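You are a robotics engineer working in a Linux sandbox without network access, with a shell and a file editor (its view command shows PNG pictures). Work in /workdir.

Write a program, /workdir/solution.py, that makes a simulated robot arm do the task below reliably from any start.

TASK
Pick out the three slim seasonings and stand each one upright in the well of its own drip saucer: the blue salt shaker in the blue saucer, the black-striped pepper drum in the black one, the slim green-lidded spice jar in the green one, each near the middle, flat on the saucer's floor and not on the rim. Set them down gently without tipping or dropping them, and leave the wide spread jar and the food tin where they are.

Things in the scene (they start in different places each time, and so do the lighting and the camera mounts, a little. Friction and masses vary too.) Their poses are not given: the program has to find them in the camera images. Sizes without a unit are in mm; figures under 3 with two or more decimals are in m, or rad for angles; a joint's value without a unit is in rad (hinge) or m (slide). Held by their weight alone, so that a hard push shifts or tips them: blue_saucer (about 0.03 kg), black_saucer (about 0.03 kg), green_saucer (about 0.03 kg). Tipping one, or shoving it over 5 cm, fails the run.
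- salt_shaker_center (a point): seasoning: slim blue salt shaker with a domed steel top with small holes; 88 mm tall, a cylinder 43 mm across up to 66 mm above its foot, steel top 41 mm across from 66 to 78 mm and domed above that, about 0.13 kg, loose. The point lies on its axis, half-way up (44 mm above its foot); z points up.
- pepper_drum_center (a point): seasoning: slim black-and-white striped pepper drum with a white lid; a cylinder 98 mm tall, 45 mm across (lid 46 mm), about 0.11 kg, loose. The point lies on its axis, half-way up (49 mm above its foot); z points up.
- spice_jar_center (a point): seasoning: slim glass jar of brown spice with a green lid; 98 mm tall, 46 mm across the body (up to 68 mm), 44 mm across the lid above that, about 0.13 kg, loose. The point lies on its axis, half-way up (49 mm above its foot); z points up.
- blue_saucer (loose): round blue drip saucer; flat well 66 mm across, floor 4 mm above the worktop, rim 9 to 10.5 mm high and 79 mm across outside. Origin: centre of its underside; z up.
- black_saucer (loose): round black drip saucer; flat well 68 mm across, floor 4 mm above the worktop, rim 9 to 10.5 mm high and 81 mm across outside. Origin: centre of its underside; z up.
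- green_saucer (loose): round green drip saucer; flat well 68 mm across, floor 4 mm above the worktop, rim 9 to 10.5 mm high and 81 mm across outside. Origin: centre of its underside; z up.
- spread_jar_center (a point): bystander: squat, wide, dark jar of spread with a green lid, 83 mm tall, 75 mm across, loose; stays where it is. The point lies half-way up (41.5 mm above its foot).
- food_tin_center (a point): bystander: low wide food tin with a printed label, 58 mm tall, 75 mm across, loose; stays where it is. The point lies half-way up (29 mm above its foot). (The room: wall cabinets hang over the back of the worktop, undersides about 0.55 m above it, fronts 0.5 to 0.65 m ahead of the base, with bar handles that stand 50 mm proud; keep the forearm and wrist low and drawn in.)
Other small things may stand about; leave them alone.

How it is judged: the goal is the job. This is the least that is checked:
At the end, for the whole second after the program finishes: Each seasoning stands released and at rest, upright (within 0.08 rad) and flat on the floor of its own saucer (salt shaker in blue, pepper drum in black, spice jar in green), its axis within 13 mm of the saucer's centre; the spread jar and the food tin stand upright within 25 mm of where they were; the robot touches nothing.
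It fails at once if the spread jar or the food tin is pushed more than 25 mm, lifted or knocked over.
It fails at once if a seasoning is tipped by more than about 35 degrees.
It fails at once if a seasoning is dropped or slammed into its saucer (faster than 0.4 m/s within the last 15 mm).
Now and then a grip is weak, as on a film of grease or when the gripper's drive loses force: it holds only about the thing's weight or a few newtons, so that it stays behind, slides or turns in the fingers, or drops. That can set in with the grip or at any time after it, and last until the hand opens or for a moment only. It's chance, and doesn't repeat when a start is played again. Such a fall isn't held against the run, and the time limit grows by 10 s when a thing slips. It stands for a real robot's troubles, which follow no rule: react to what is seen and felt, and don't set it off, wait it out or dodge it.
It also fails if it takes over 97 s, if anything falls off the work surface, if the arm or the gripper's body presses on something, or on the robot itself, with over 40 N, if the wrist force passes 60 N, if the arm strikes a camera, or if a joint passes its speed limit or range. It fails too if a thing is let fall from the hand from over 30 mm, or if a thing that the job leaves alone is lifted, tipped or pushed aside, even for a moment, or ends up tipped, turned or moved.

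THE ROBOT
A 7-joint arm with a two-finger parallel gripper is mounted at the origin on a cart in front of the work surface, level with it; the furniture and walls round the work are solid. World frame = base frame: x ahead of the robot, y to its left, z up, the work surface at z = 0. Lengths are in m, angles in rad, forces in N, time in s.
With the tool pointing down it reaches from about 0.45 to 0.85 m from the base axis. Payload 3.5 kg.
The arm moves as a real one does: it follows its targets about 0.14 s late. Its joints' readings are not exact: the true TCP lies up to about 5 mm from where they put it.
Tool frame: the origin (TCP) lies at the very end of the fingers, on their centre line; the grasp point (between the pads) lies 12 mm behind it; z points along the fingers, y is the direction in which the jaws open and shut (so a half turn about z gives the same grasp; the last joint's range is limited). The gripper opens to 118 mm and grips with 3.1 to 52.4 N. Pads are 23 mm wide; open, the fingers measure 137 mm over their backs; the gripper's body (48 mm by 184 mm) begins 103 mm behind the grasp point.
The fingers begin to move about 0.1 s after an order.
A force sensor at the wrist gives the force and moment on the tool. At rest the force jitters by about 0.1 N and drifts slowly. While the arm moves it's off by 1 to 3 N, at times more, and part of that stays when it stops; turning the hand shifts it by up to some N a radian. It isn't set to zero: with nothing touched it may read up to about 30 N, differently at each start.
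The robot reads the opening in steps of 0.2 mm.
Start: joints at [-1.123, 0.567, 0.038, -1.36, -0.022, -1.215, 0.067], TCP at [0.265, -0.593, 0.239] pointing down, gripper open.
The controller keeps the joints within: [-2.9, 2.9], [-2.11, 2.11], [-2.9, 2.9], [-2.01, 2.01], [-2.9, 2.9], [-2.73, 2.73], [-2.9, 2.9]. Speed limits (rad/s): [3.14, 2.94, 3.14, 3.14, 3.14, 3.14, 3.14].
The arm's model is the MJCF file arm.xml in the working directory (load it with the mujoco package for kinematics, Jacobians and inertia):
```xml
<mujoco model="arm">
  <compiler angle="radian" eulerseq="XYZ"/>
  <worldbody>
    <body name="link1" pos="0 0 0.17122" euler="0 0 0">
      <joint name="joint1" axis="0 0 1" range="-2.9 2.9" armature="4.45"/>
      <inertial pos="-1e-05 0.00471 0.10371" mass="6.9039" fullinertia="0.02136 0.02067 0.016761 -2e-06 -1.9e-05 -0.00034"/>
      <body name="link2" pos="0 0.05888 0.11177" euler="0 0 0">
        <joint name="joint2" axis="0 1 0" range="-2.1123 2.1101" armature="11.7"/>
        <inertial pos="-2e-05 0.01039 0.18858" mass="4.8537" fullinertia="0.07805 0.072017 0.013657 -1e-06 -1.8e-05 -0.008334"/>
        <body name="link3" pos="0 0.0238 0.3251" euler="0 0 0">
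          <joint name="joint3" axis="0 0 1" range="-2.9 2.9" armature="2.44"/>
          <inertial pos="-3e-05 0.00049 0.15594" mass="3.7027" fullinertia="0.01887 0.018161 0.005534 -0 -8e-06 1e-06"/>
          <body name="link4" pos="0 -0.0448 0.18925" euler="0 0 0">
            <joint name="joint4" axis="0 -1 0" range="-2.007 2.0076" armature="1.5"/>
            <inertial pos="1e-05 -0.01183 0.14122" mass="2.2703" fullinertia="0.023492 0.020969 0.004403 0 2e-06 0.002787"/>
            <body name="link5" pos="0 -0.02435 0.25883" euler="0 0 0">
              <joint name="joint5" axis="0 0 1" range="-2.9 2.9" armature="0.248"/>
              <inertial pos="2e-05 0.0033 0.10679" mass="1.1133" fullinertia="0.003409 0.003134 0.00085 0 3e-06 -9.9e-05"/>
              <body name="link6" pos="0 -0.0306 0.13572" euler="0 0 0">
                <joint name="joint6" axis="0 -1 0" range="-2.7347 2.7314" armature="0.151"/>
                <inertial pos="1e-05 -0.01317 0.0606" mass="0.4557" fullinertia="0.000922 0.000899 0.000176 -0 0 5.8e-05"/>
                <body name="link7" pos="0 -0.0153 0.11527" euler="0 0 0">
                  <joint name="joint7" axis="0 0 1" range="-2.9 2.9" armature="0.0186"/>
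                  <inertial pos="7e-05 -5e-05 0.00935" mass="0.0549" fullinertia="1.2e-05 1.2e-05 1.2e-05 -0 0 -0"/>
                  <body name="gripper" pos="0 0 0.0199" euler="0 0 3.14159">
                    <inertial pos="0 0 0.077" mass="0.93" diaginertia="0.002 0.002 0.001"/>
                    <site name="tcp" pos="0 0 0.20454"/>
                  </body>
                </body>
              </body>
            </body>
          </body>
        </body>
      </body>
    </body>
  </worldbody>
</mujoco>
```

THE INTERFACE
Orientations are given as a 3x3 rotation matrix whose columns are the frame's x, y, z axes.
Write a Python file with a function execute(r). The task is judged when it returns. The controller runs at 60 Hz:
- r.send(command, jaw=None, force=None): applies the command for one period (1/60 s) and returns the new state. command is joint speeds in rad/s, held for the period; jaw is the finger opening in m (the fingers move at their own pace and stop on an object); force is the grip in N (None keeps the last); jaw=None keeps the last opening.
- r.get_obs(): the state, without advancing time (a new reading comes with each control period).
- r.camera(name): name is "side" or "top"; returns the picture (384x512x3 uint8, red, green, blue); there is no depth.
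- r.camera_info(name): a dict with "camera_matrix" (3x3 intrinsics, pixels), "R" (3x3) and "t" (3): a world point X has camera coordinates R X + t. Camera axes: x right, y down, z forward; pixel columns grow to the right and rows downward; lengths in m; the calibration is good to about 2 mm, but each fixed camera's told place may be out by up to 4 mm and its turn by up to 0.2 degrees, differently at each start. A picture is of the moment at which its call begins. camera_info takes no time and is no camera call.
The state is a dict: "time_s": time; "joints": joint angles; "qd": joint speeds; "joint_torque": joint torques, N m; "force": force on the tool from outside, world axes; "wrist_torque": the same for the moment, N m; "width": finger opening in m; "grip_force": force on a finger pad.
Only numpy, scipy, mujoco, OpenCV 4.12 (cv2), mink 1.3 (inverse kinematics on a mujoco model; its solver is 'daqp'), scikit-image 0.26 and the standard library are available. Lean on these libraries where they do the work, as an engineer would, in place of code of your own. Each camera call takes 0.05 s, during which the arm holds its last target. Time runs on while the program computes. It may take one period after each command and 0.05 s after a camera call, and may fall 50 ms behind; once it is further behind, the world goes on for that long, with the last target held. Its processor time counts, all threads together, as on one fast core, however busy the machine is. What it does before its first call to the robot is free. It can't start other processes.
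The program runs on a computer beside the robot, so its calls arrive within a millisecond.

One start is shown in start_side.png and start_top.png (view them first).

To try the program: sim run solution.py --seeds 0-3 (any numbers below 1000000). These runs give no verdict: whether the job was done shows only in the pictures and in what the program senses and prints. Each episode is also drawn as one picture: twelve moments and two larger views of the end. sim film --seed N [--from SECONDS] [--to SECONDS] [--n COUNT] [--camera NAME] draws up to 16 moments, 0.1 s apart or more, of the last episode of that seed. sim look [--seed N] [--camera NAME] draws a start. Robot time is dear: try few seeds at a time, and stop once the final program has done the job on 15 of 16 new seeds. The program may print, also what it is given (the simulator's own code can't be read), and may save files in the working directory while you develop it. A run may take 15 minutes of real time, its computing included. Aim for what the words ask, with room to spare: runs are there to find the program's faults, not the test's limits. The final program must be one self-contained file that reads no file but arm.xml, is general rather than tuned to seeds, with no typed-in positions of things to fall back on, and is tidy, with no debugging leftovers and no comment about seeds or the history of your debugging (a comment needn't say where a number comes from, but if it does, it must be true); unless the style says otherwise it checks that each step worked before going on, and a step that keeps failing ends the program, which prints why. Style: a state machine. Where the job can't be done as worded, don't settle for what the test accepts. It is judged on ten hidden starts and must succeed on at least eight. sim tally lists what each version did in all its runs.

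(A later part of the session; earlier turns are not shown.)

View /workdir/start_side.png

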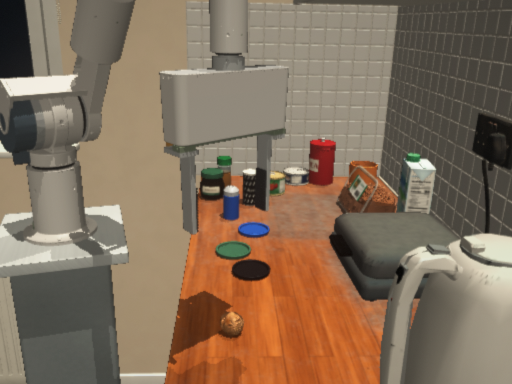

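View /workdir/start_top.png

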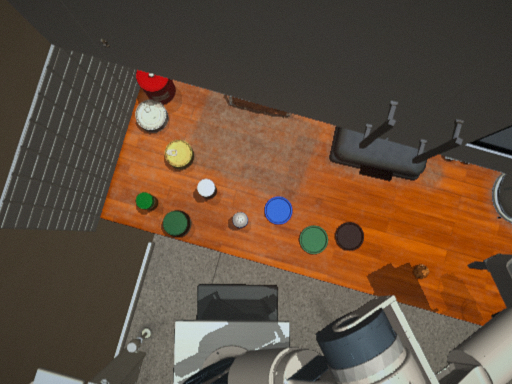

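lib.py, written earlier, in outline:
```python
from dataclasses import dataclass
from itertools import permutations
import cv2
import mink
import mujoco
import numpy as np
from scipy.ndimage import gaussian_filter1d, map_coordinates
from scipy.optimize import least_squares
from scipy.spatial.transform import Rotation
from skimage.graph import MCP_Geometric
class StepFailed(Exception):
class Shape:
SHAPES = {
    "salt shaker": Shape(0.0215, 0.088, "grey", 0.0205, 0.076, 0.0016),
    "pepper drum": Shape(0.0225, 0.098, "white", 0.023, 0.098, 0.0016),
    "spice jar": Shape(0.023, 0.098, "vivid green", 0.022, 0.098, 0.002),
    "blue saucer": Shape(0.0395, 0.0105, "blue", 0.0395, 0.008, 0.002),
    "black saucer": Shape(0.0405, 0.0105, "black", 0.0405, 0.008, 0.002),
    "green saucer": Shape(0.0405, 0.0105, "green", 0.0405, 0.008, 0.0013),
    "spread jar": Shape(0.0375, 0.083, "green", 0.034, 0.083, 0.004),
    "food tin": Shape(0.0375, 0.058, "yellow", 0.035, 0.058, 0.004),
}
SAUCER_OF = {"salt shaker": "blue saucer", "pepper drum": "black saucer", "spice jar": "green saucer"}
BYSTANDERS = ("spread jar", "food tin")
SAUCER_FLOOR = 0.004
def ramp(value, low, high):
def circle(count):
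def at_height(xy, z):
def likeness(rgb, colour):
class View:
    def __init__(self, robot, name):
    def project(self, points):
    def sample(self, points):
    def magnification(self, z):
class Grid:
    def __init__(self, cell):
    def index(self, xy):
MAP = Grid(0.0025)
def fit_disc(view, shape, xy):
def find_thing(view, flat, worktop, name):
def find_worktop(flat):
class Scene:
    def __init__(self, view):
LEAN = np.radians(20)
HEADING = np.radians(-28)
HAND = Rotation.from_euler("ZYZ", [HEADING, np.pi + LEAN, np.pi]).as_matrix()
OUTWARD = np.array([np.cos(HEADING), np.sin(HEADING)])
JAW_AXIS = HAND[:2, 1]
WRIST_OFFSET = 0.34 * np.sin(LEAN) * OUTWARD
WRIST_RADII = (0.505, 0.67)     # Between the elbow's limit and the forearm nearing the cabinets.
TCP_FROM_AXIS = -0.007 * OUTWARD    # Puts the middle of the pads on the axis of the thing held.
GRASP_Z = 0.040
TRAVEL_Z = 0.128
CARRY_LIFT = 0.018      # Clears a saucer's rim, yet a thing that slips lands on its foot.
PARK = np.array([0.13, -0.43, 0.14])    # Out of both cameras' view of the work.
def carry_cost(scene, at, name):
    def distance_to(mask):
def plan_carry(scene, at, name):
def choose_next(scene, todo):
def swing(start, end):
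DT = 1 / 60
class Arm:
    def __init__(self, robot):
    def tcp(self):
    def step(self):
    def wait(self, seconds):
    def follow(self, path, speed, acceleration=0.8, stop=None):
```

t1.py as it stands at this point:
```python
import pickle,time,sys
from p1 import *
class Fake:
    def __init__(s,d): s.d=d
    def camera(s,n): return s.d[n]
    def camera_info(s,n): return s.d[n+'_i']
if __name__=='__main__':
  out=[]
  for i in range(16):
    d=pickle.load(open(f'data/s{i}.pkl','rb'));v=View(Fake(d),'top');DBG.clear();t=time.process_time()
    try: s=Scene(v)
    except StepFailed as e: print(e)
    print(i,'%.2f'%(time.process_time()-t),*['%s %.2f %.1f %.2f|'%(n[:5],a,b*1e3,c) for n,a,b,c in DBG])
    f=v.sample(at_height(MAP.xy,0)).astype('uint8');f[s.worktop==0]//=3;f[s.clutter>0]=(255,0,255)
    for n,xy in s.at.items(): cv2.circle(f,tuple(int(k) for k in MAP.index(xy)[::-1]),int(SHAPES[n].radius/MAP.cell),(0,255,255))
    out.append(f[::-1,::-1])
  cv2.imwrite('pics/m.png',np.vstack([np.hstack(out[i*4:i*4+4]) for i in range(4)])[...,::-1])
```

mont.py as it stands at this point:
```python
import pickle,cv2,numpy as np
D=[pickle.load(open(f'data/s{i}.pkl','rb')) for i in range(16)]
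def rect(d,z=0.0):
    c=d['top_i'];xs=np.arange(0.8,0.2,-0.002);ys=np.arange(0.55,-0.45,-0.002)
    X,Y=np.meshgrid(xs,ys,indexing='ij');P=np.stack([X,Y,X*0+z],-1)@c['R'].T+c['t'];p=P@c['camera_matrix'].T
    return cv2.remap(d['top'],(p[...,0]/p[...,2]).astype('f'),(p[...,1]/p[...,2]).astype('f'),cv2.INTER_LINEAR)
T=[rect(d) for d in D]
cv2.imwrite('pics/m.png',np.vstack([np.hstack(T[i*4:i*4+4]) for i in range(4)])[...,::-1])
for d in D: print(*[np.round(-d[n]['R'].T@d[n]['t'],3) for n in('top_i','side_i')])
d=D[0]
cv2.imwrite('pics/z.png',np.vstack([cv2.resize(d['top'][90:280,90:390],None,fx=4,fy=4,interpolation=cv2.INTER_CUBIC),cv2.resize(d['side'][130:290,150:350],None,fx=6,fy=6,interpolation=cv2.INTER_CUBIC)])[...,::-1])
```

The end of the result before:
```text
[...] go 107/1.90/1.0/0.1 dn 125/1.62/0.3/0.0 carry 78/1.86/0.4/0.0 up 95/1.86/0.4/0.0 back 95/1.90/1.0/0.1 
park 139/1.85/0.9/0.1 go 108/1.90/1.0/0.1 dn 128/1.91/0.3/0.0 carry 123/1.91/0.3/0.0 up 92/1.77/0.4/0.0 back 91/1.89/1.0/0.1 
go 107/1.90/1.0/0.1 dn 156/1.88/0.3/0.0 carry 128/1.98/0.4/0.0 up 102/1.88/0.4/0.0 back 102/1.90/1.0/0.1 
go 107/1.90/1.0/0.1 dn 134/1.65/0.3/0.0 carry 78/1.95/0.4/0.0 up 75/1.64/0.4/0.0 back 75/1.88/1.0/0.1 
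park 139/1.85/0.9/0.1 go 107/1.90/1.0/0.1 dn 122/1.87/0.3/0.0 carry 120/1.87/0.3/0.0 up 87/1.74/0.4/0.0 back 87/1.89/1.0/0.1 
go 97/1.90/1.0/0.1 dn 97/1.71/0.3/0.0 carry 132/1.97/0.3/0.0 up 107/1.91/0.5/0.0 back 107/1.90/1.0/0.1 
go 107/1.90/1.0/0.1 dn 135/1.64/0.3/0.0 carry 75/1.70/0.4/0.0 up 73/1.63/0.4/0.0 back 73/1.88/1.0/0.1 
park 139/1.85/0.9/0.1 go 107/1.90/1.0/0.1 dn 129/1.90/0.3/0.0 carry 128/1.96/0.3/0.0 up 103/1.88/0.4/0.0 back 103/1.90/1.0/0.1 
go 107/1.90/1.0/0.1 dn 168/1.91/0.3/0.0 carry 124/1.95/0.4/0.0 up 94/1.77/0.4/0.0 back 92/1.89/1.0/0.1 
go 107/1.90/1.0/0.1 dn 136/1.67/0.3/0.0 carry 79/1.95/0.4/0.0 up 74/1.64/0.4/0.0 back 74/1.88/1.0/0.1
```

```bash
cd /workdir; cat p1.py p2.py p3a.py log.py > dev.py; time sim run dev.py --seeds 0-2 | cut -c1-260
```

```text
seed 0: ran (48.63 s, 0.96 s of it while the program computed)
  peaks (forces smoothed over 0.04 s; joint_speed as a share of its limit): {'wrist_N': 28.68, 'joint_speed': 0.31}
  printed:
    1.13 go spice jar [0.5137 0.0783]
    3.18 down
    4.23 feel [0.0005759  0.00036661 0.00045331]
    6.52 gripped 0.045792 19.99635547399521
    7.65 lifted
    10.42 over
    11.32 touch False 0.04889517013449765 0.046027777777777765
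    12.17 released
    14.28 parked
    {'spice jar': array([3.4, 2.3])}
    14.28 go salt shaker [0.4242 0.1544]
    16.54 down
    17.57 feel [9.14301857e-04 2.32673402e-05 3.71876681e-04]
    19.86 gripped 0.0424 6.951842580456287
    20.99 lifted
    26.62 over
    27.69 touch False 0.04642946757485358 0.04352777777777776
    28.54 released
    30.34 parked
    {'salt shaker': array([4.2, 2.4]), 'spice jar': array([3.5, 2.3])}
    30.34 go pepper drum [0.4956 0.2311]
    32.73 down
    33.85 feel [0.00065959 0.00015488 0.00046747]
    36.13 gripped 0.044732 19.95896704494953
    37.23 lifted
    42.97 over
    44.17 touch False 0.044208675930419855 0.04152777777777776
    45.02 released
    46.93 parked
    {'salt shaker': array([4.2, 2.3]), 'pepper drum': array([2.6, 2.8]), 'spice jar': array([3.5, 2.3])}
    data/run216969458.pkl
seed 1: ran (45.48 s, 1.38 s of it while the program computed)
  peaks (forces smoothed over 0.04 s; joint_speed as a share of its limit): {'wrist_N': 26.46, 'joint_speed': 0.31}
  printed:
    1.16 go salt shaker [ 0.4278 -0.0019]
    3.08 down
    4.16 feel [ 0.00086785 -0.00036536  0.00043444]
    6.44 gripped 0.0424 19.990110900253057
    7.54 lifted
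    11.88 over
    13.06 touch False 0.044625249214682444 0.04177777777777776
    13.91 released
    15.71 parked
    {'salt shaker': array([3.7, 3.7])}
    15.71 go spice jar [0.4984 0.0727]
    17.97 down
    19.02 feel [ 6.21711356e-04 -2.98231501e-05  4.39587828e-04]
    21.30 gripped 0.045368 19.997828006744385
    22.42 lifted
    25.85 over
    27.05 touch False 0.04415654843558928 0.04152777777777776
    27.90 released
    29.78 parked
    {'salt shaker': array([3.6, 3.7]), 'spice jar': array([4.4, 4. ])}
    29.78 go pepper drum [0.4186 0.1399]
    31.93 down
    32.98 feel [ 0.0010193  -0.00014769  0.00035724]
    35.26 gripped 0.044732 19.997974298894405
    36.38 lifted
    39.38 over
    40.58 touch False 0.044336790283326544 0.04152777777777776
    41.42 released
    43.56 parked
    {'salt shaker': array([3.6, 3.7]), 'pepper drum': array([3.7, 3.8]), 'spice jar': array([4.5, 4. ])}
    data/run216956259.pkl
seed 2: ran (48.73 s, 0.97 s of it while the program computed)
  peaks (forces smoothed over 0.04 s; joint_speed as a share of its limit): {'wrist_N': 29.1, 'joint_speed': 0.31}
  printed:
    1.22 go salt shaker [0.5106 0.0759]
    3.25 down
    4.30 feel [0.00057773 0.00034028 0.00045274]
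    6.58 gripped 0.0424 19.994168132543564
    7.70 lifted
    10.32 over
    11.52 touch False 0.04423578402554648 0.04152777777777776
    12.37 released
    14.52 parked
    {'salt shaker': array([3.6, 3.3])}
    14.52 go spice jar [0.4869 0.2446]
    16.95 down
    18.07 feel [0.00064499 0.00018414 0.00046942]
    20.35 gripped 0.045792 19.996874928474426
    21.47 lifted
    27.47 over
    28.65 touch False 0.04447586473588144 0.04177777777777776
    29.50 released
    31.30 parked
    {'salt shaker': array([3.6, 3.2]), 'spice jar': array([4.9, 3.2])}
    31.30 go pepper drum [0.419  0.1495]
    33.50 down
    34.55 feel [9.32471531e-04 4.42111959e-05 3.49729296e-04]
    36.83 gripped 0.044732 19.96326433494687
    37.93 lifted
    43.15 over
    44.33 touch False 0.04435552925496106 0.04177777777777776
    45.18 released
    47.08 parked
    {'salt shaker': array([3.5, 3.2]), 'pepper drum': array([3.2, 3.1]), 'spice jar': array([4.9, 3. ])}
    data/run217017315.pkl
seed 0 drawn, picture: /workdir/pics/film_21_0.png
seed 1 drawn, picture: /workdir/pics/film_21_1.png
seed 2 drawn, picture: /workdir/pics/film_21_2.png
3 run

real	2m55.205s
user	0m0.049s
sys	0m0.012s
```

View /workdir/pics/film_21_0.png

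```bash
cd /workdir; python -c "import matplotlib; print(matplotlib.__version__)"; cat > pl.py <<'E'
import pickle,sys,cv2,numpy as np
from lib import JAW_AXIS,OUTWARD
def plot(S,M,W=1900,h=130):
    t=np.array([s['time_s'] for s in S]);F=np.array([s['force'] for s in S]);T=np.array([s['wrist_torque'] for s in S]);F-=F[5];T-=T[5]
    ch=[('Fjaw',F[:,:2]@JAW_AXIS,3),('Fout',F[:,:2]@OUTWARD,3),('Fz',F[:,2],4),('Tout',T[:,:2]@OUTWARD,.4),('Tjaw',T[:,:2]@JAW_AXIS,.4),('grip',np.array([s['grip_force'] for s in S])-12,13),('w',np.array([s['width'] for s in S])*1e3-50,10)]
    im=np.full((h*len(ch),W,3),255,'uint8');x=(t-t[0])/(t[-1]-t[0])*(W-1)
    for k,(n,y,r) in enumerate(ch):
        cv2.line(im,(0,k*h+h//2),(W,k*h+h//2),(200,200,200));cv2.line(im,(0,k*h),(W,k*h),(0,0,0))
        cv2.polylines(im,[np.c_[x,k*h+h/2-np.clip(y/r,-1,1)*h/2].astype('int32')],False,(200,0,0));cv2.putText(im,f'{n} +-{r}',(0,k*h+25),0,.5,(0,0,200))
    for i,a in M:
        if 0<=i<len(x): cv2.line(im,(int(x[i]),0),(int(x[i]),h*len(ch)),(0,180,0));cv2.putText(im,str(a[0]),(int(x[i]),12),0,.4,(0,0,0))
    return im
if __name__=='__main__':
  out=[]
  for f,a,b in zip(*[iter(sys.argv[1:])]*3):
    d=pickle.load(open(f,'rb'));t=np.array([s['time_s'] for s in d['S']]);i,j=np.searchsorted(t,[float(a),float(b)])
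    out.append(plot(d['S'][i:j],[(k-i,m) for k,m in d['M']]))
  cv2.imwrite('pics/m.png',np.vstack(out))
E
python pl.py data/run216969458.pkl 3 29 data/run216956259.pkl 3 29
```

View /workdir/pics/m.png

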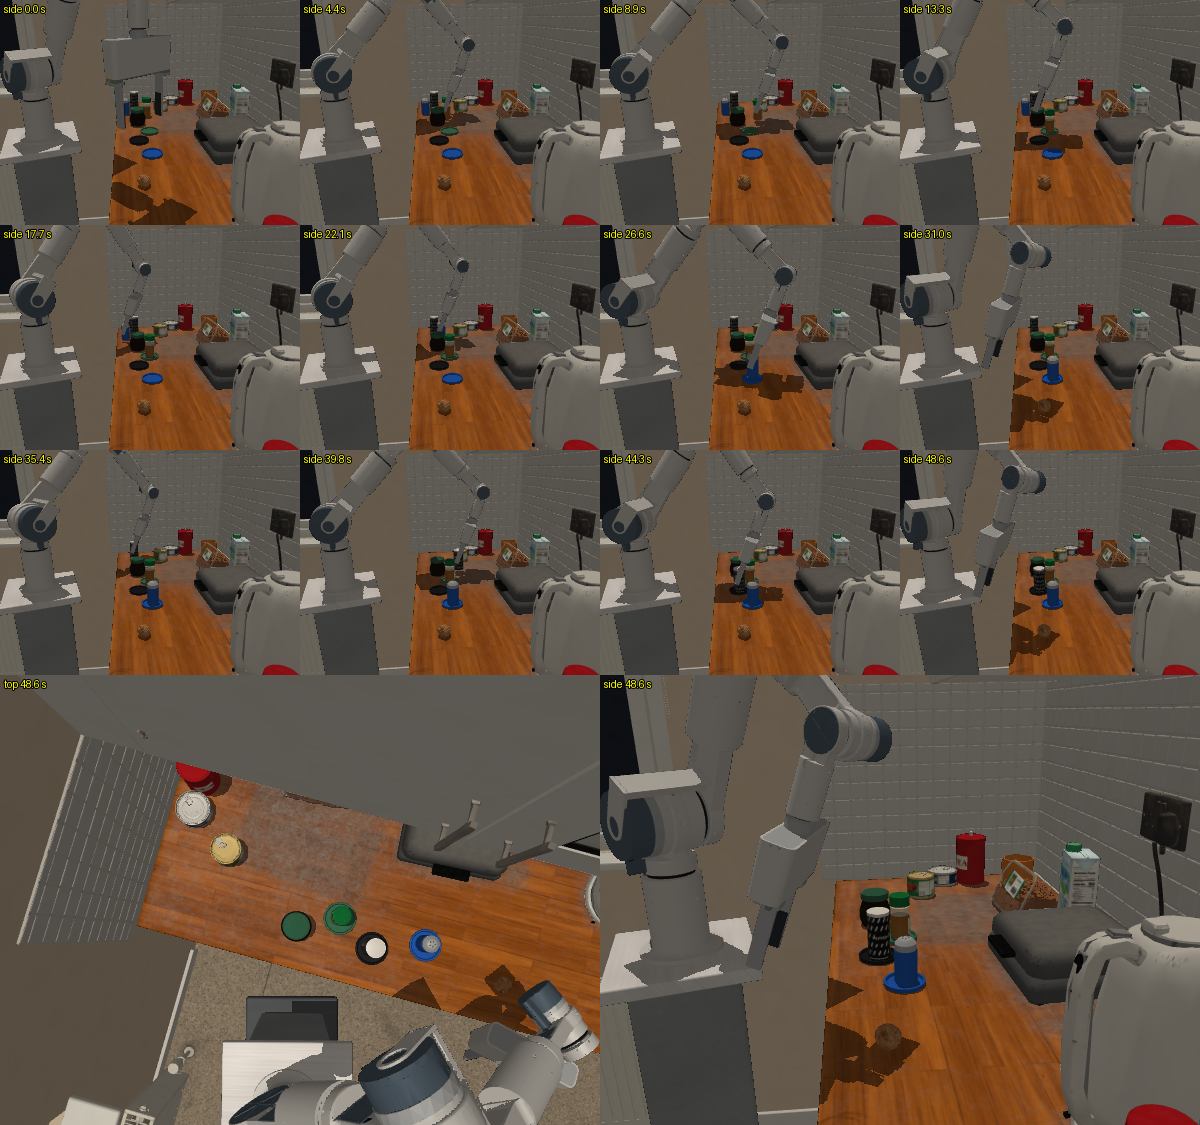

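```text
Traceback (most recent call last):
  File "<string>", line 1, in <module>
    import matplotlib; print(matplotlib.__version__)
    ^^^^^^^^^^^^^^^^^
ModuleNotFoundError: No module named 'matplotlib'
```

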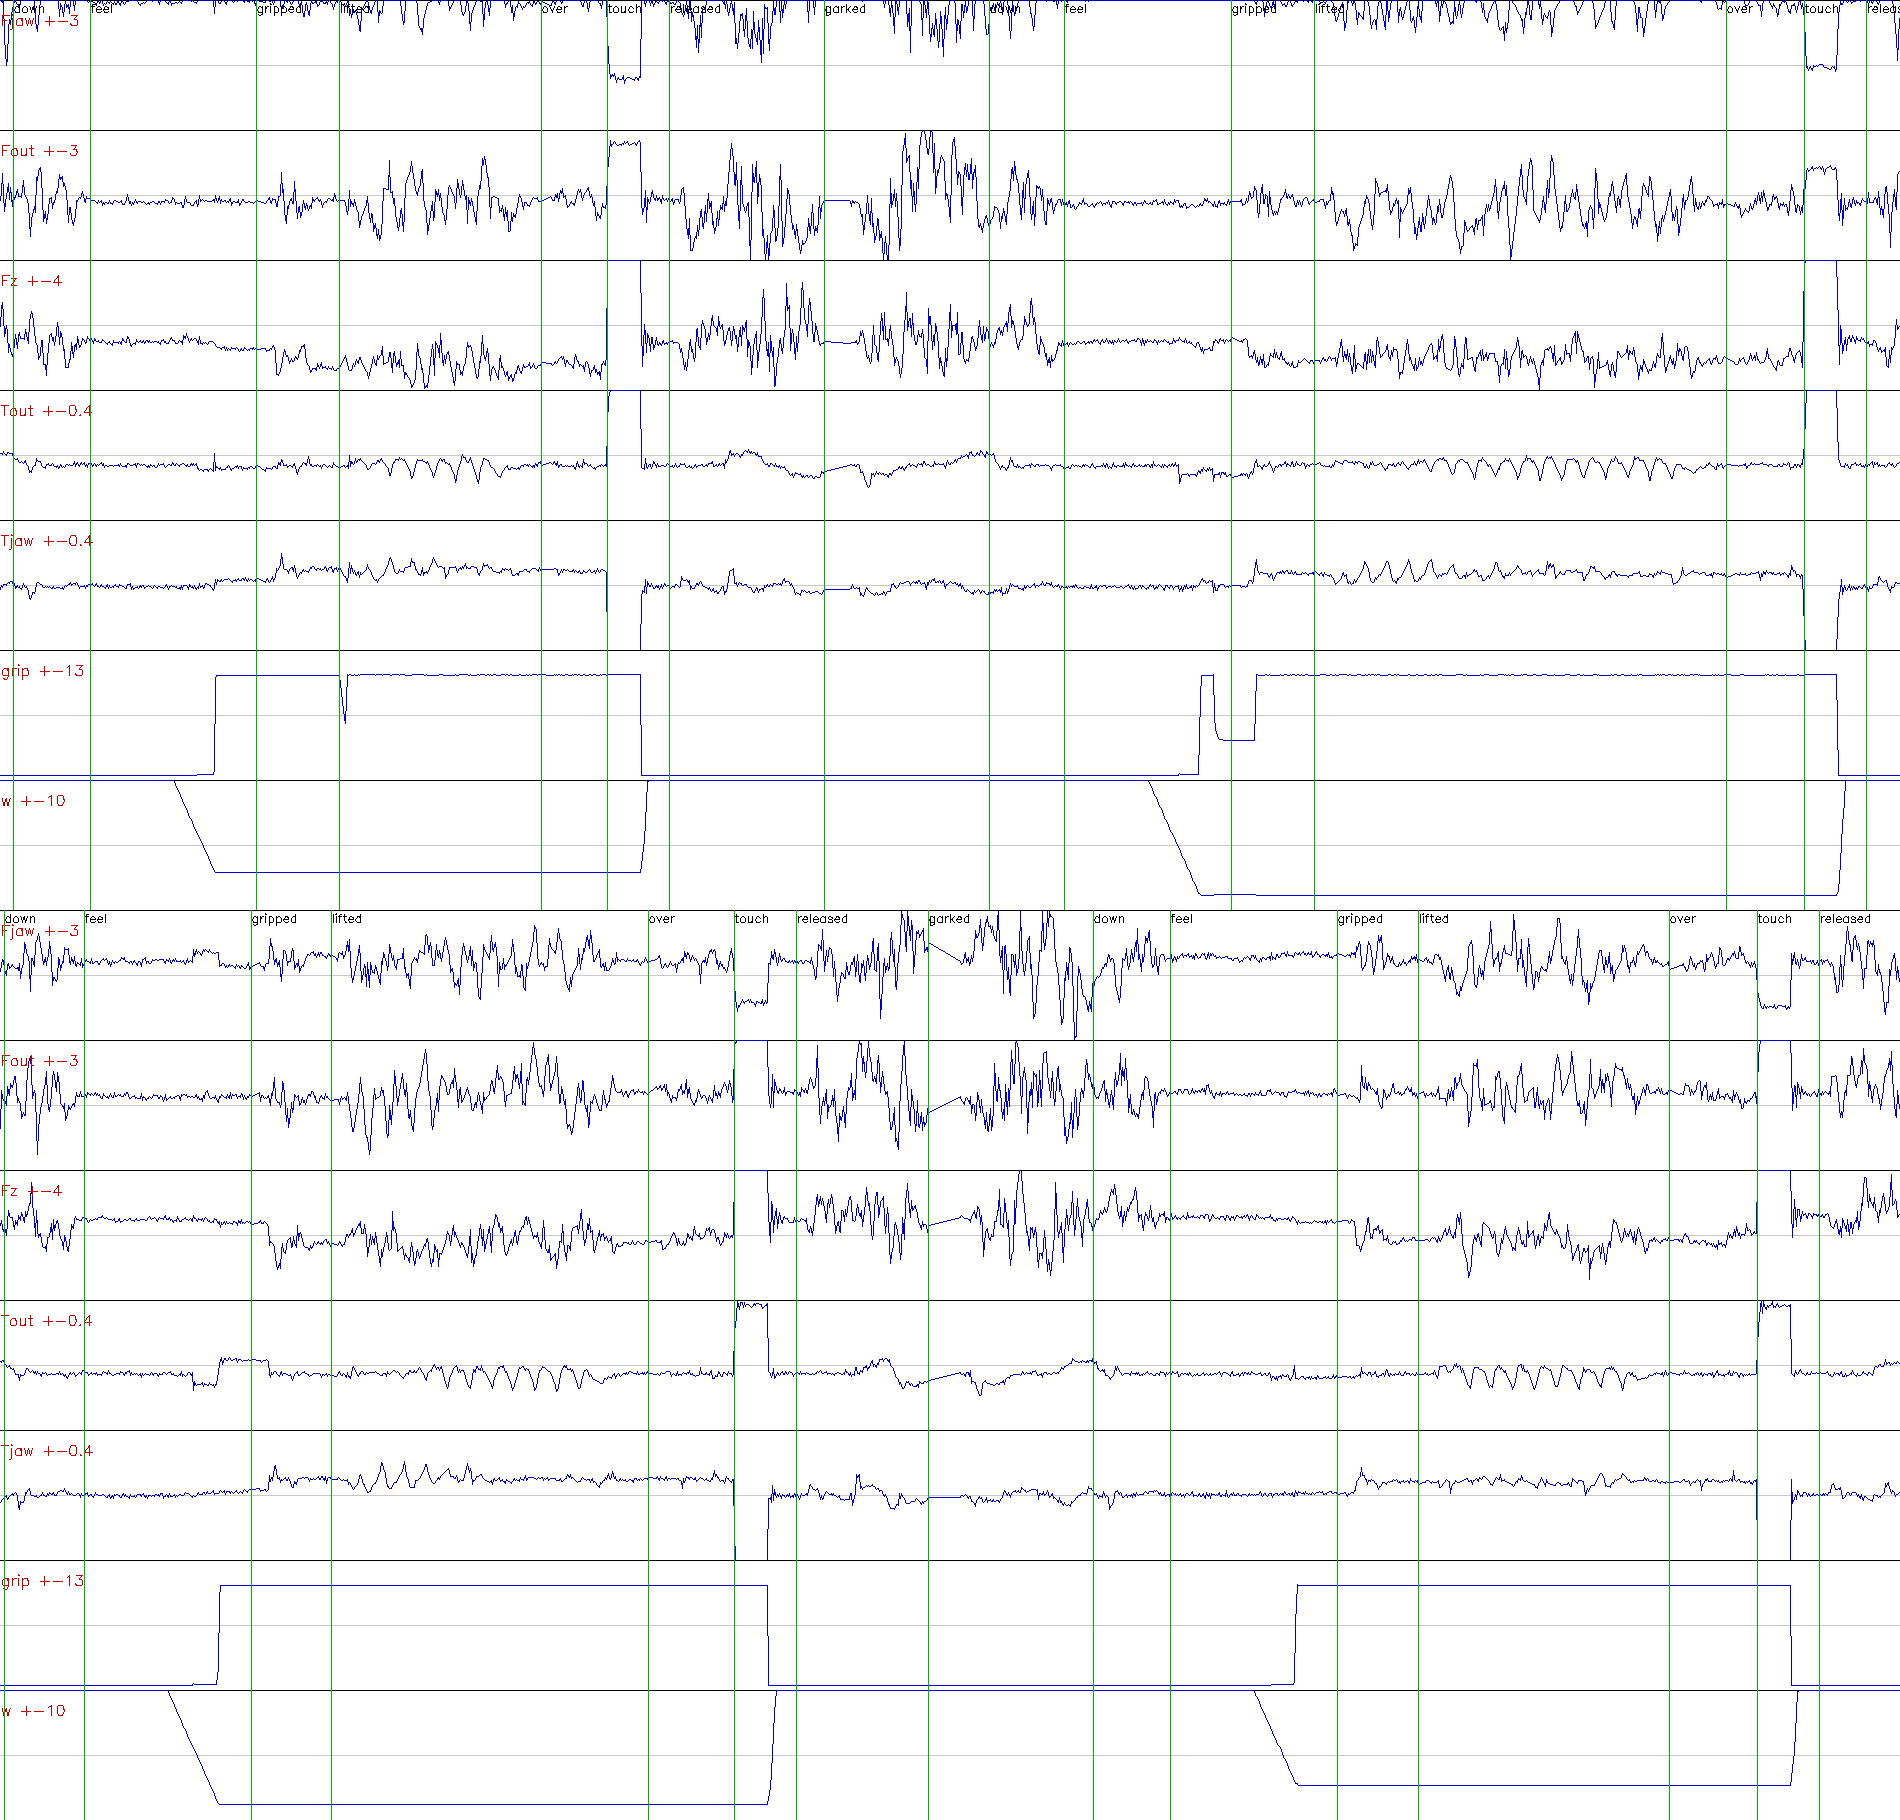

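```bash
cd /workdir; cat > t4.py <<'E'
import pickle,glob,numpy as np,cv2
from lib import *
np.set_printoptions(precision=3,suppress=True,linewidth=220)
m=mujoco.MjModel.from_xml_path('arm.xml');c=mink.Configuration(m)
rows=[]
for f in ['data/run216969458.pkl','data/run216956259.pkl','data/run217017315.pkl']:
    d=pickle.load(open(f,'rb'));S=d['S']
    G=np.array([s['grip_force'] for s in S]);W=np.array([s['width'] for s in S]);T=np.array([s['wrist_torque'] for s in S]);F=np.array([s['force'] for s in S])
    for i,a in d['M']:
        if a[0]=='go': print(a[1])
        if a[0]=='feel':
            k=i+np.argmax(G[i:]>0.03);e=i+np.argmax(G[i:]>3)
            print(' noise',G[i:k-2].max(),T[i:k-2].std(0),'w',W[k]*1e3,W[e+8]*1e3,'off',(W[k]-W[e+8])*500);print('  G',G[k-2:e+1:2]);print('  T',(T[k-2:e+1:2]-T[k-20:k-3].mean(0))[:,:2]@OUTWARD);print('  F',(F[k-2:e+1:2]-F[k-20:k-3].mean(0))[:,:2]@JAW_AXIS)
            T0=T[k-20:k-3].mean(0)
        if a[0] in('lifted','over'): print('  ',a[0],(T[i-10:i].mean(0)-T0)[:2]@np.c_[OUTWARD,JAW_AXIS])
        if a[0]=='touch': print('  touch',F[i-4:i+20:2,2]-F[i-20:i-8,2].mean())
    ims=[]
    for n,i,im in d['I']:
        if n=='side' and (G[i]>3):
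            c.update(S[i]['joints']);p=c.data.site_xpos[0];ci=d['info']['side'];u=ci['camera_matrix']@(ci['R']@p+ci['t']);u=(u[:2]/u[2]).astype(int)
            ims.append(cv2.resize(im[u[1]-40:u[1]+35,u[0]-25:u[0]+25],None,fx=3,fy=3,interpolation=cv2.INTER_CUBIC))
    ims=[ims[int(k)] for k in np.linspace(0,len(ims)-1,26)];rows+=[np.hstack(ims[:13]),np.hstack(ims[13:])]
cv2.imwrite('pics/m.png',np.vstack(rows)[...,::-1])
E
python t4.py
```

View /workdir/pics/m.png

```text
spice jar
 noise 0.0 [0.008 0.009 0.008] w 51.304 45.792 off 2.7560000000000016
  G [ 0.     0.046  0.058  0.069  0.059  0.061  0.055  0.056 19.364]
  T [ 0.006 -0.024 -0.03  -0.043 -0.029 -0.041 -0.022 -0.039 -0.034]
  F [-0.15   0.149  0.171  0.275 -0.041  0.193  0.158  0.001  0.028]
   lifted [-0.007  0.109]
   over [0.002 0.107]
  touch [ 0.268  0.193 14.198 27.991 27.863 27.824 27.803 27.723 27.883 27.887 27.773 27.695]
salt shaker
 noise 0.0 [0.009 0.008 0.008] w 49.396 42.188 off 3.6039999999999996
  G [0.    0.258 0.146 0.137 0.131 0.135 0.132 0.132 0.131 0.13 ]
  T [-0.005 -0.109 -0.058 -0.052 -0.056 -0.064 -0.052 -0.054 -0.065 -0.026]
  F [0.049 0.81  0.088 0.285 0.15  0.271 0.22  0.169 0.253 0.209]
   lifted [0.007 0.084]
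   over [-0.004  0.082]
  touch [ 0.447 -0.012  5.639 23.21  23.188 23.08  23.194 23.17  23.285 23.307 23.074 23.179]
pepper drum
 noise 0.0 [0.008 0.009 0.008] w 51.092 44.732 off 3.179999999999999
  G [0.    0.083 0.117 0.125 0.12  0.119 0.116 0.115 0.134]
  T [-0.011 -0.048 -0.062 -0.062 -0.055 -0.055 -0.024 -0.034 -0.038]
  F [0.012 0.307 0.255 0.348 0.329 0.233 0.275 0.289 0.283]
   lifted [0.007 0.075]
   over [-0.002  0.072]
  touch [ 0.115 -0.134 13.355 29.383 28.925 28.942 28.95  29.025 28.903 28.915 29.038 29.015]
salt shaker
 noise 0.0 [0.009 0.008 0.009] w 51.092 42.4 off 4.345999999999999
  G [0.    0.293 0.171 0.159 0.152 0.164 0.159 0.161 0.161 0.158 0.161 3.393]
  T [-0.004 -0.101 -0.07  -0.064 -0.056 -0.072 -0.061 -0.066 -0.063 -0.059 -0.06   0.013]
  F [-0.036  0.516  0.537  0.426  0.239  0.513  0.524  0.379  0.424  0.395  0.354  0.374]
   lifted [-0.003  0.1  ]
   over [0.006 0.095]
  touch [-0.03   0.032 11.559 22.323 22.306 22.077 21.923 21.973 22.053 22.114 21.989 22.131]
spice jar
 noise 0.0 [0.008 0.01  0.009] w 53.848 45.368 off 4.240000000000001
  G [ 0.     0.165  0.021  0.021  0.024  0.025  0.023  0.024  0.023  0.024  0.023 12.08 ]
  T [ 0.008 -0.039 -0.016 -0.016 -0.016 -0.031 -0.007 -0.018 -0.01  -0.04   0.003 -0.028]
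  F [0.1   0.267 0.049 0.179 0.044 0.213 0.241 0.091 0.151 0.114 0.056 0.253]
   lifted [-0.003  0.083]
   over [0.001 0.076]
  touch [-0.079 -0.013 11.909 26.656 27.063 27.196 27.189 27.159 27.351 27.216 27.251 27.528]
pepper drum
 noise 0.0 [0.008 0.009 0.01 ] w 53.0 44.732 off 4.133999999999999
  G [0.    0.157 0.115 0.092 0.083 0.089 0.092 0.093 0.094 0.092 0.095]
  T [-0.    -0.046 -0.058 -0.023 -0.038 -0.035 -0.032 -0.029 -0.028 -0.026 -0.044]
  F [0.027 0.335 0.205 0.245 0.194 0.202 0.298 0.173 0.229 0.128 0.138]
   lifted [0.002 0.051]
   over [0.005 0.055]
  touch [-0.635 -0.851 12.827 24.122 23.254 23.595 23.546 23.655 23.688 23.639 23.589 23.564]
salt shaker
 noise 0.0 [0.009 0.011 0.009] w 51.728 42.4 off 4.6640000000000015
  G [0.    0.274 0.13  0.127 0.128 0.13  0.129 0.13  0.13  0.131 0.131 0.131 8.9  ]
  T [-0.006 -0.124 -0.058 -0.049 -0.053 -0.043 -0.04  -0.065 -0.045 -0.059 -0.041 -0.062 -0.004]
  F [0.127 0.79  0.42  0.335 0.456 0.328 0.415 0.469 0.303 0.247 0.333 0.286 0.04 ]
   lifted [0.004 0.092]
   over [0.005 0.088]
  touch [ 0.172  0.008 11.808 25.609 24.836 24.985 25.31  25.032 25.182 25.113 25.121 25.157]
spice jar
 noise 0.0 [0.008 0.009 0.008] w 53.424 45.792 off 3.816
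  G [0.    0.062 0.059 0.054 0.045 0.043 0.04  0.039 0.036 0.036 1.01 ]
  T [ 0.009 -0.04  -0.021 -0.021 -0.037 -0.027 -0.02  -0.021 -0.028 -0.03   0.064]
  F [-0.013  0.283  0.146  0.066  0.089  0.127  0.159  0.23   0.161  0.268 -0.388]
   lifted [0.001 0.098]
   over [-0.004  0.085]
  touch [-0.261 -0.545 10.925 23.475 23.483 23.543 23.6   23.504 23.679 23.653 23.648 23.729]
pepper drum
 noise 0.0 [0.008 0.008 0.009] w 53.0 44.732 off 4.133999999999999
  G [0.    0.196 0.117 0.123 0.12  0.122 0.119 0.119 0.118 0.115 0.115 9.843]
  T [ 0.007 -0.085 -0.035 -0.051 -0.033 -0.045 -0.036 -0.052 -0.053 -0.042 -0.041 -0.06 ]
  F [-0.018  0.589  0.066  0.165  0.342  0.046  0.196  0.191  0.179  0.198  0.309  0.236]
   lifted [0.001 0.079]
   over [-0.004  0.08 ]
  touch [ 0.266  0.027 13.247 29.897 29.796 29.687 29.706 29.747 29.752 29.769 29.706 29.762]
```

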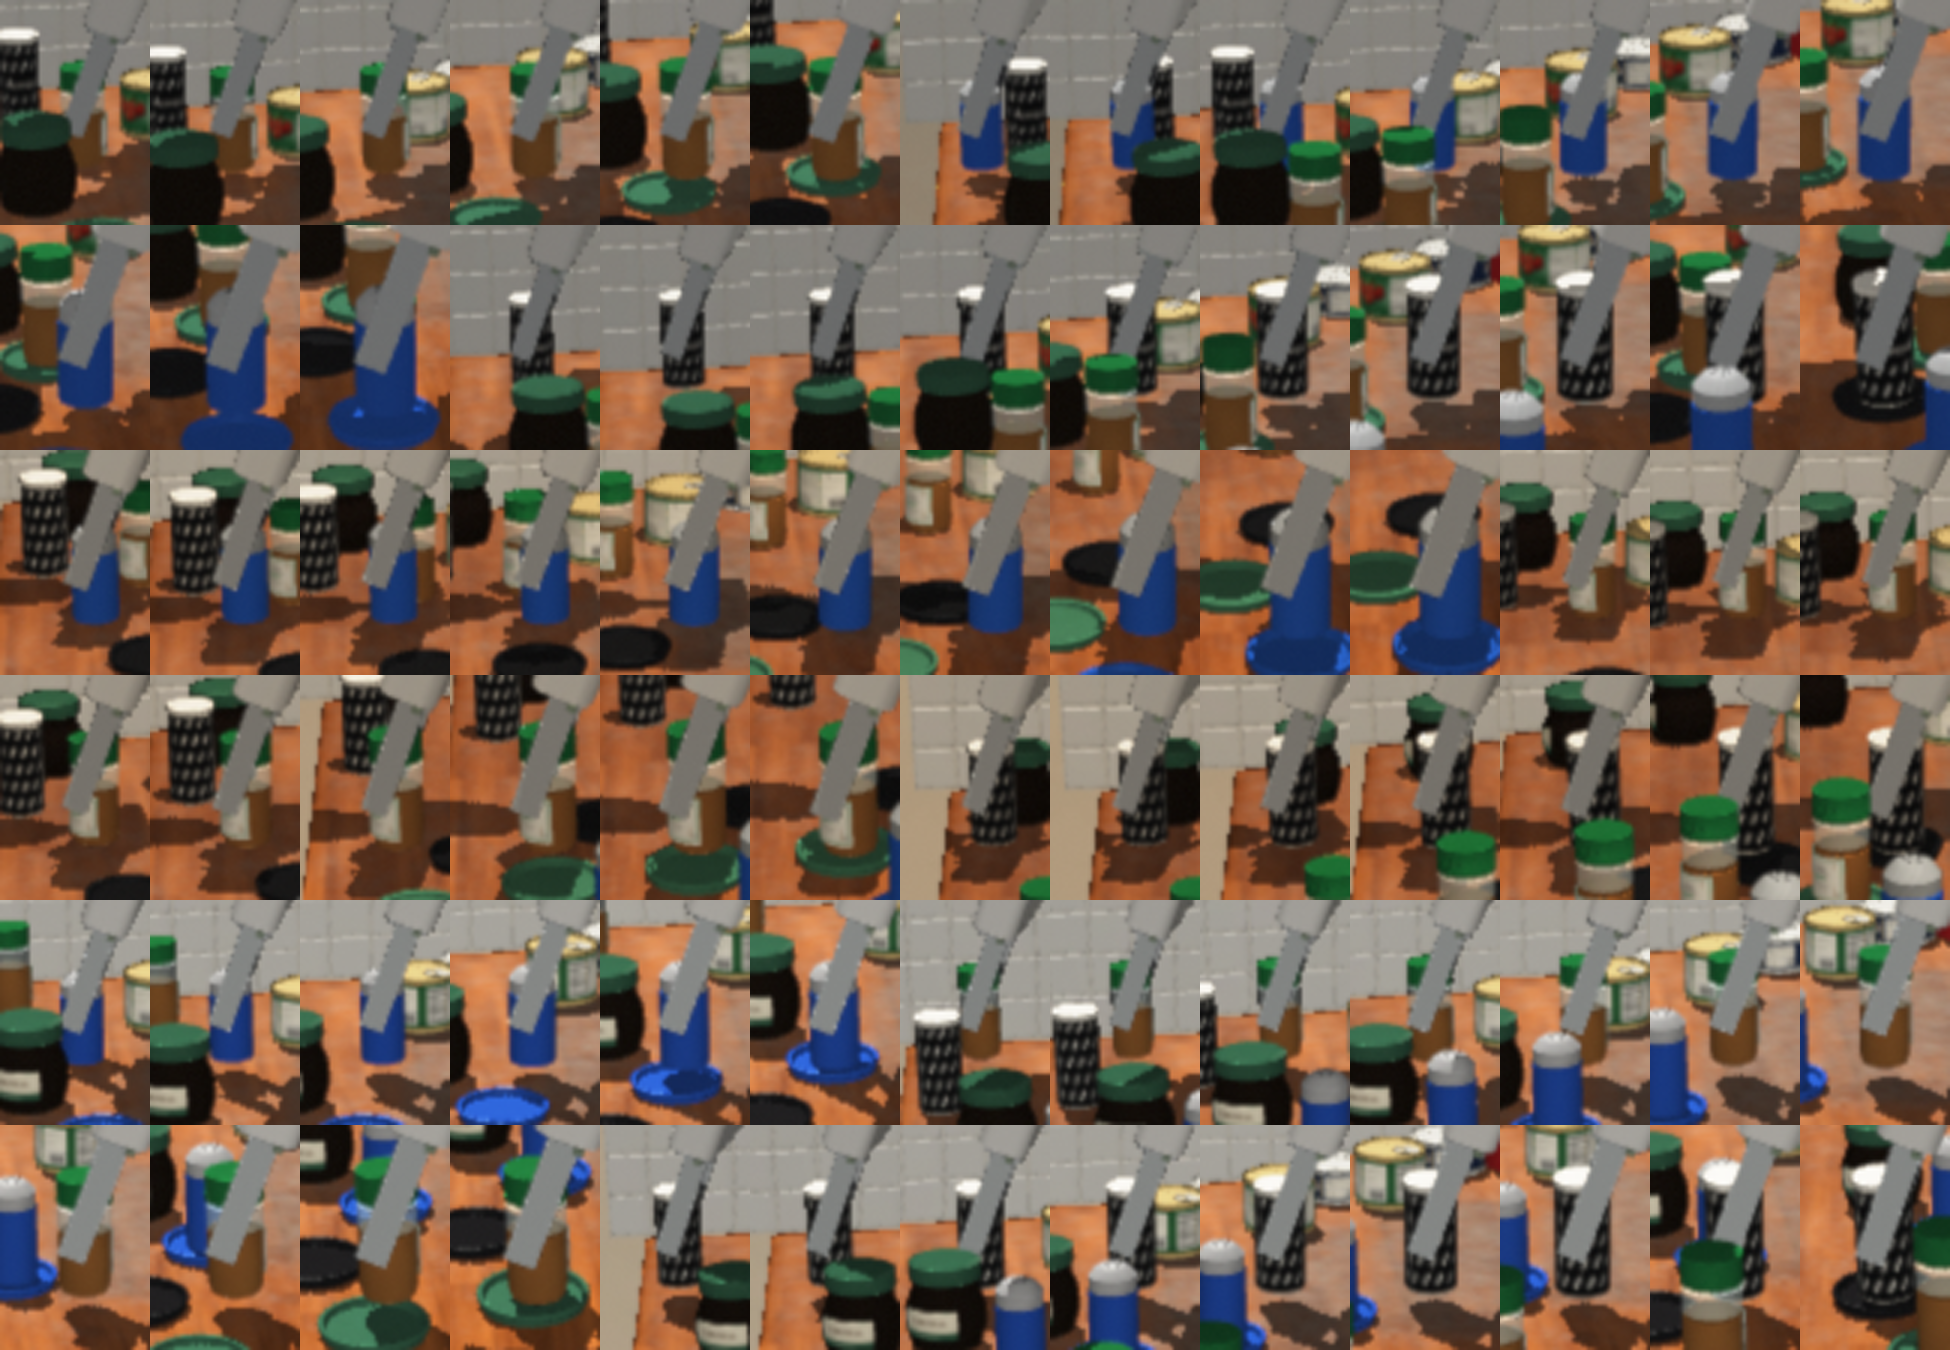

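```bash
cd /workdir; cat > p1b.py <<'E'


def sideways_lean(view, scene, name):
    """A seasoning's lean across the side view, as horizontal shift per metre of height."""
    shape, xy = SHAPES[name], scene.at[name]
    sight = (xy - view.eye[:2]) / np.linalg.norm(xy - view.eye[:2])
    across = np.array([sight[1], -sight[0]])
    heights = np.linspace(0.016, shape.disc_z, 40)
    offsets = np.arange(-0.012, 0.0121, 0.001)
    slopes = np.linspace(-0.3, 0.3, 31)
    sides = np.array([-1, 1]) * shape.radius
    lateral = (slopes[:, None, None, None] * (heights - shape.disc_z)[:, None, None]
               + offsets[:, None] + sides)
    z = np.broadcast_to(heights[:, None, None], lateral.shape)
    points = np.concatenate([xy + lateral[..., None] * across, z[..., None]], axis=-1).reshape(len(slopes), -1, 3)
    pace = np.append(0.002 * across, 0)
    contrast = np.sqrt(view.sample(points + pace)) - np.sqrt(view.sample(points - pace))
    contrast = contrast.reshape(lateral.shape + (3,))

    # Stretches of the outline that nearer things hide say nothing about this one.
    outline = points.reshape(lateral.shape + (3,))[len(slopes) // 2, :, len(offsets) // 2]
    for other, centre in scene.at.items():
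        share = (centre - view.eye[:2]) @ sight / np.linalg.norm(xy - view.eye[:2])
        if other != name and share < 1:
            passing = view.eye + share * (outline - view.eye)
            hidden = ((np.linalg.norm(passing[..., :2] - centre, axis=-1) < SHAPES[other].radius + 0.008)
                      & (passing[..., 2] < SHAPES[other].height + 0.014))
            contrast *= ~hidden[:, None, :, None]

    # Averaging along short stretches keeps straight edges and cancels printed patterns.
    stretches = contrast.reshape(len(slopes), 5, -1, len(offsets), 2, 3).mean(axis=2)
    score = np.sqrt(np.linalg.norm(stretches, axis=-1)).sum(axis=(1, 3)).max(axis=1)
    DBG.append(score)
    return slopes[np.argmax(score)] * across
E
cat p1.py p1b.py p2.py > lib.py; cat > t5.py <<'E'
import pickle,glob,time,sys
from lib import *
from t1 import Fake
np.set_printoptions(precision=3,suppress=True,linewidth=220)
m=mujoco.MjModel.from_xml_path('arm.xml');c=mink.Configuration(m)
for f in ['data/run216969458.pkl','data/run216956259.pkl','data/run217017315.pkl']:
    d=pickle.load(open(f,'rb'));S=d['S'];t=np.array([s['time_s'] for s in S]);T=np.array([s['wrist_torque'] for s in S]);V=[]
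    for s in S: c.update(s['joints']);V.append(HAND@c.get_frame_jacobian('tcp','site')[:3]@s['qd'])
    V=np.array(V);A=[];B=[]
    for (i,a),(j,b) in zip(d['M'],d['M'][1:]):
        if a[0]=='lifted':
            T0=T[i-10:i].mean(0)
            for k in range(i+6,j):
                if t[k]-t[k-6]<.11: A.append((V[k]-V[k-6])/.1);B.append(T[k-5:k+1].mean(0)-T0)
    A=np.array(A);B=np.array(B);K=np.linalg.lstsq(A,B,rcond=None)[0];P=-.1*np.cross(HAND[:,2],A)
    print(K.T[:2],B.std(0),(B-A@K).std(0),(B-P).std(0),np.abs(B-P).max(0))
    names=[a[1] for i,a in d['M'] if a[0]=='go'];k=0
    for i,a in d['M']:
        if a[0]=='parked':
            k+=1;F=Fake({**{n:im for n,j,im in d['I'] if j==i},**{n+'_i':v for n,v in d['info'].items()}});sc=Scene(View(F,'top'));v=View(F,'side')
            for n in names[:k]:
                t0=time.process_time();l=sideways_lean(v,sc,n);s=DBG[-1];print(n,l,'%.2f'%(time.process_time()-t0),s[::3]/s.max())
E
python t5.py
```

```text
[[-0.001 -0.092 -0.005]
 [ 0.088 -0.005 -0.018]] [0.02  0.02  0.008] [0.006 0.006 0.004] [0.006 0.006 0.004] [0.02  0.022 0.012]
spice jar [-0.038  0.013] 0.01 [0.693 0.73  0.783 0.917 0.998 0.962 0.954 0.968 0.87  0.756 0.693]
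spice jar [-0.038  0.013] 0.01 [0.693 0.73  0.788 0.918 0.995 0.961 0.949 0.968 0.871 0.763 0.694]
salt shaker [ 0. -0.] 0.01 [0.58  0.679 0.784 0.887 0.977 1.    0.938 0.818 0.689 0.629 0.574]
spice jar [ 0.057 -0.02 ] 0.01 [0.675 0.693 0.73  0.855 0.927 0.913 1.    0.959 0.839 0.687 0.635]
salt shaker [-0.019  0.007] 0.01 [0.629 0.735 0.83  0.896 0.982 0.999 0.937 0.817 0.69  0.628 0.573]
pepper drum [-0.038  0.012] 0.01 [0.572 0.62  0.702 0.835 0.974 0.997 0.879 0.749 0.621 0.643 0.679]
[[-0.002 -0.1    0.007]
 [ 0.093  0.001 -0.015]] [0.021 0.017 0.007] [0.006 0.005 0.004] [0.006 0.005 0.004] [0.018 0.015 0.011]
salt shaker [ 0. -0.] 0.01 [0.626 0.695 0.769 0.873 0.959 1.    0.956 0.831 0.69  0.602 0.525]
salt shaker [ 0. -0.] 0.01 [0.675 0.749 0.808 0.877 0.961 1.    0.957 0.834 0.689 0.607 0.528]
spice jar [ 0.019 -0.005] 0.01 [0.623 0.687 0.758 0.789 0.849 0.987 0.968 0.824 0.73  0.668 0.634]
salt shaker [ 0. -0.] 0.01 [0.678 0.75  0.808 0.879 0.963 1.    0.958 0.836 0.691 0.606 0.528]
spice jar [ 0.019 -0.005] 0.01 [0.665 0.68  0.744 0.788 0.812 0.977 0.985 0.876 0.802 0.723 0.629]
pepper drum [ 0. -0.] 0.01 [0.553 0.594 0.671 0.763 0.919 1.    0.941 0.861 0.825 0.787 0.757]
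[[-0.001 -0.091  0.009]
 [ 0.088 -0.01  -0.025]] [0.02  0.02  0.008] [0.004 0.007 0.005] [0.005 0.007 0.005] [0.017 0.024 0.016]
salt shaker [ 0. -0.] 0.01 [0.682 0.821 0.875 0.874 0.966 1.    0.939 0.875 0.796 0.724 0.667]
salt shaker [ 0. -0.] 0.01 [0.687 0.83  0.88  0.882 0.97  1.    0.94  0.888 0.809 0.733 0.67 ]
spice jar [ 0. -0.] 0.01 [0.576 0.613 0.657 0.777 0.942 1.    0.943 0.827 0.753 0.759 0.718]
salt shaker [ 0. -0.] 0.01 [0.687 0.832 0.881 0.881 0.97  1.    0.941 0.89  0.811 0.734 0.673]
spice jar [-0.019  0.006] 0.01 [0.592 0.631 0.695 0.83  0.94  0.986 0.913 0.807 0.758 0.762 0.733]
pepper drum [-0.077  0.022] 0.01 [0.804 0.91  0.918 0.994 0.981 0.988 0.94  0.969 0.863 0.906 0.712]
```

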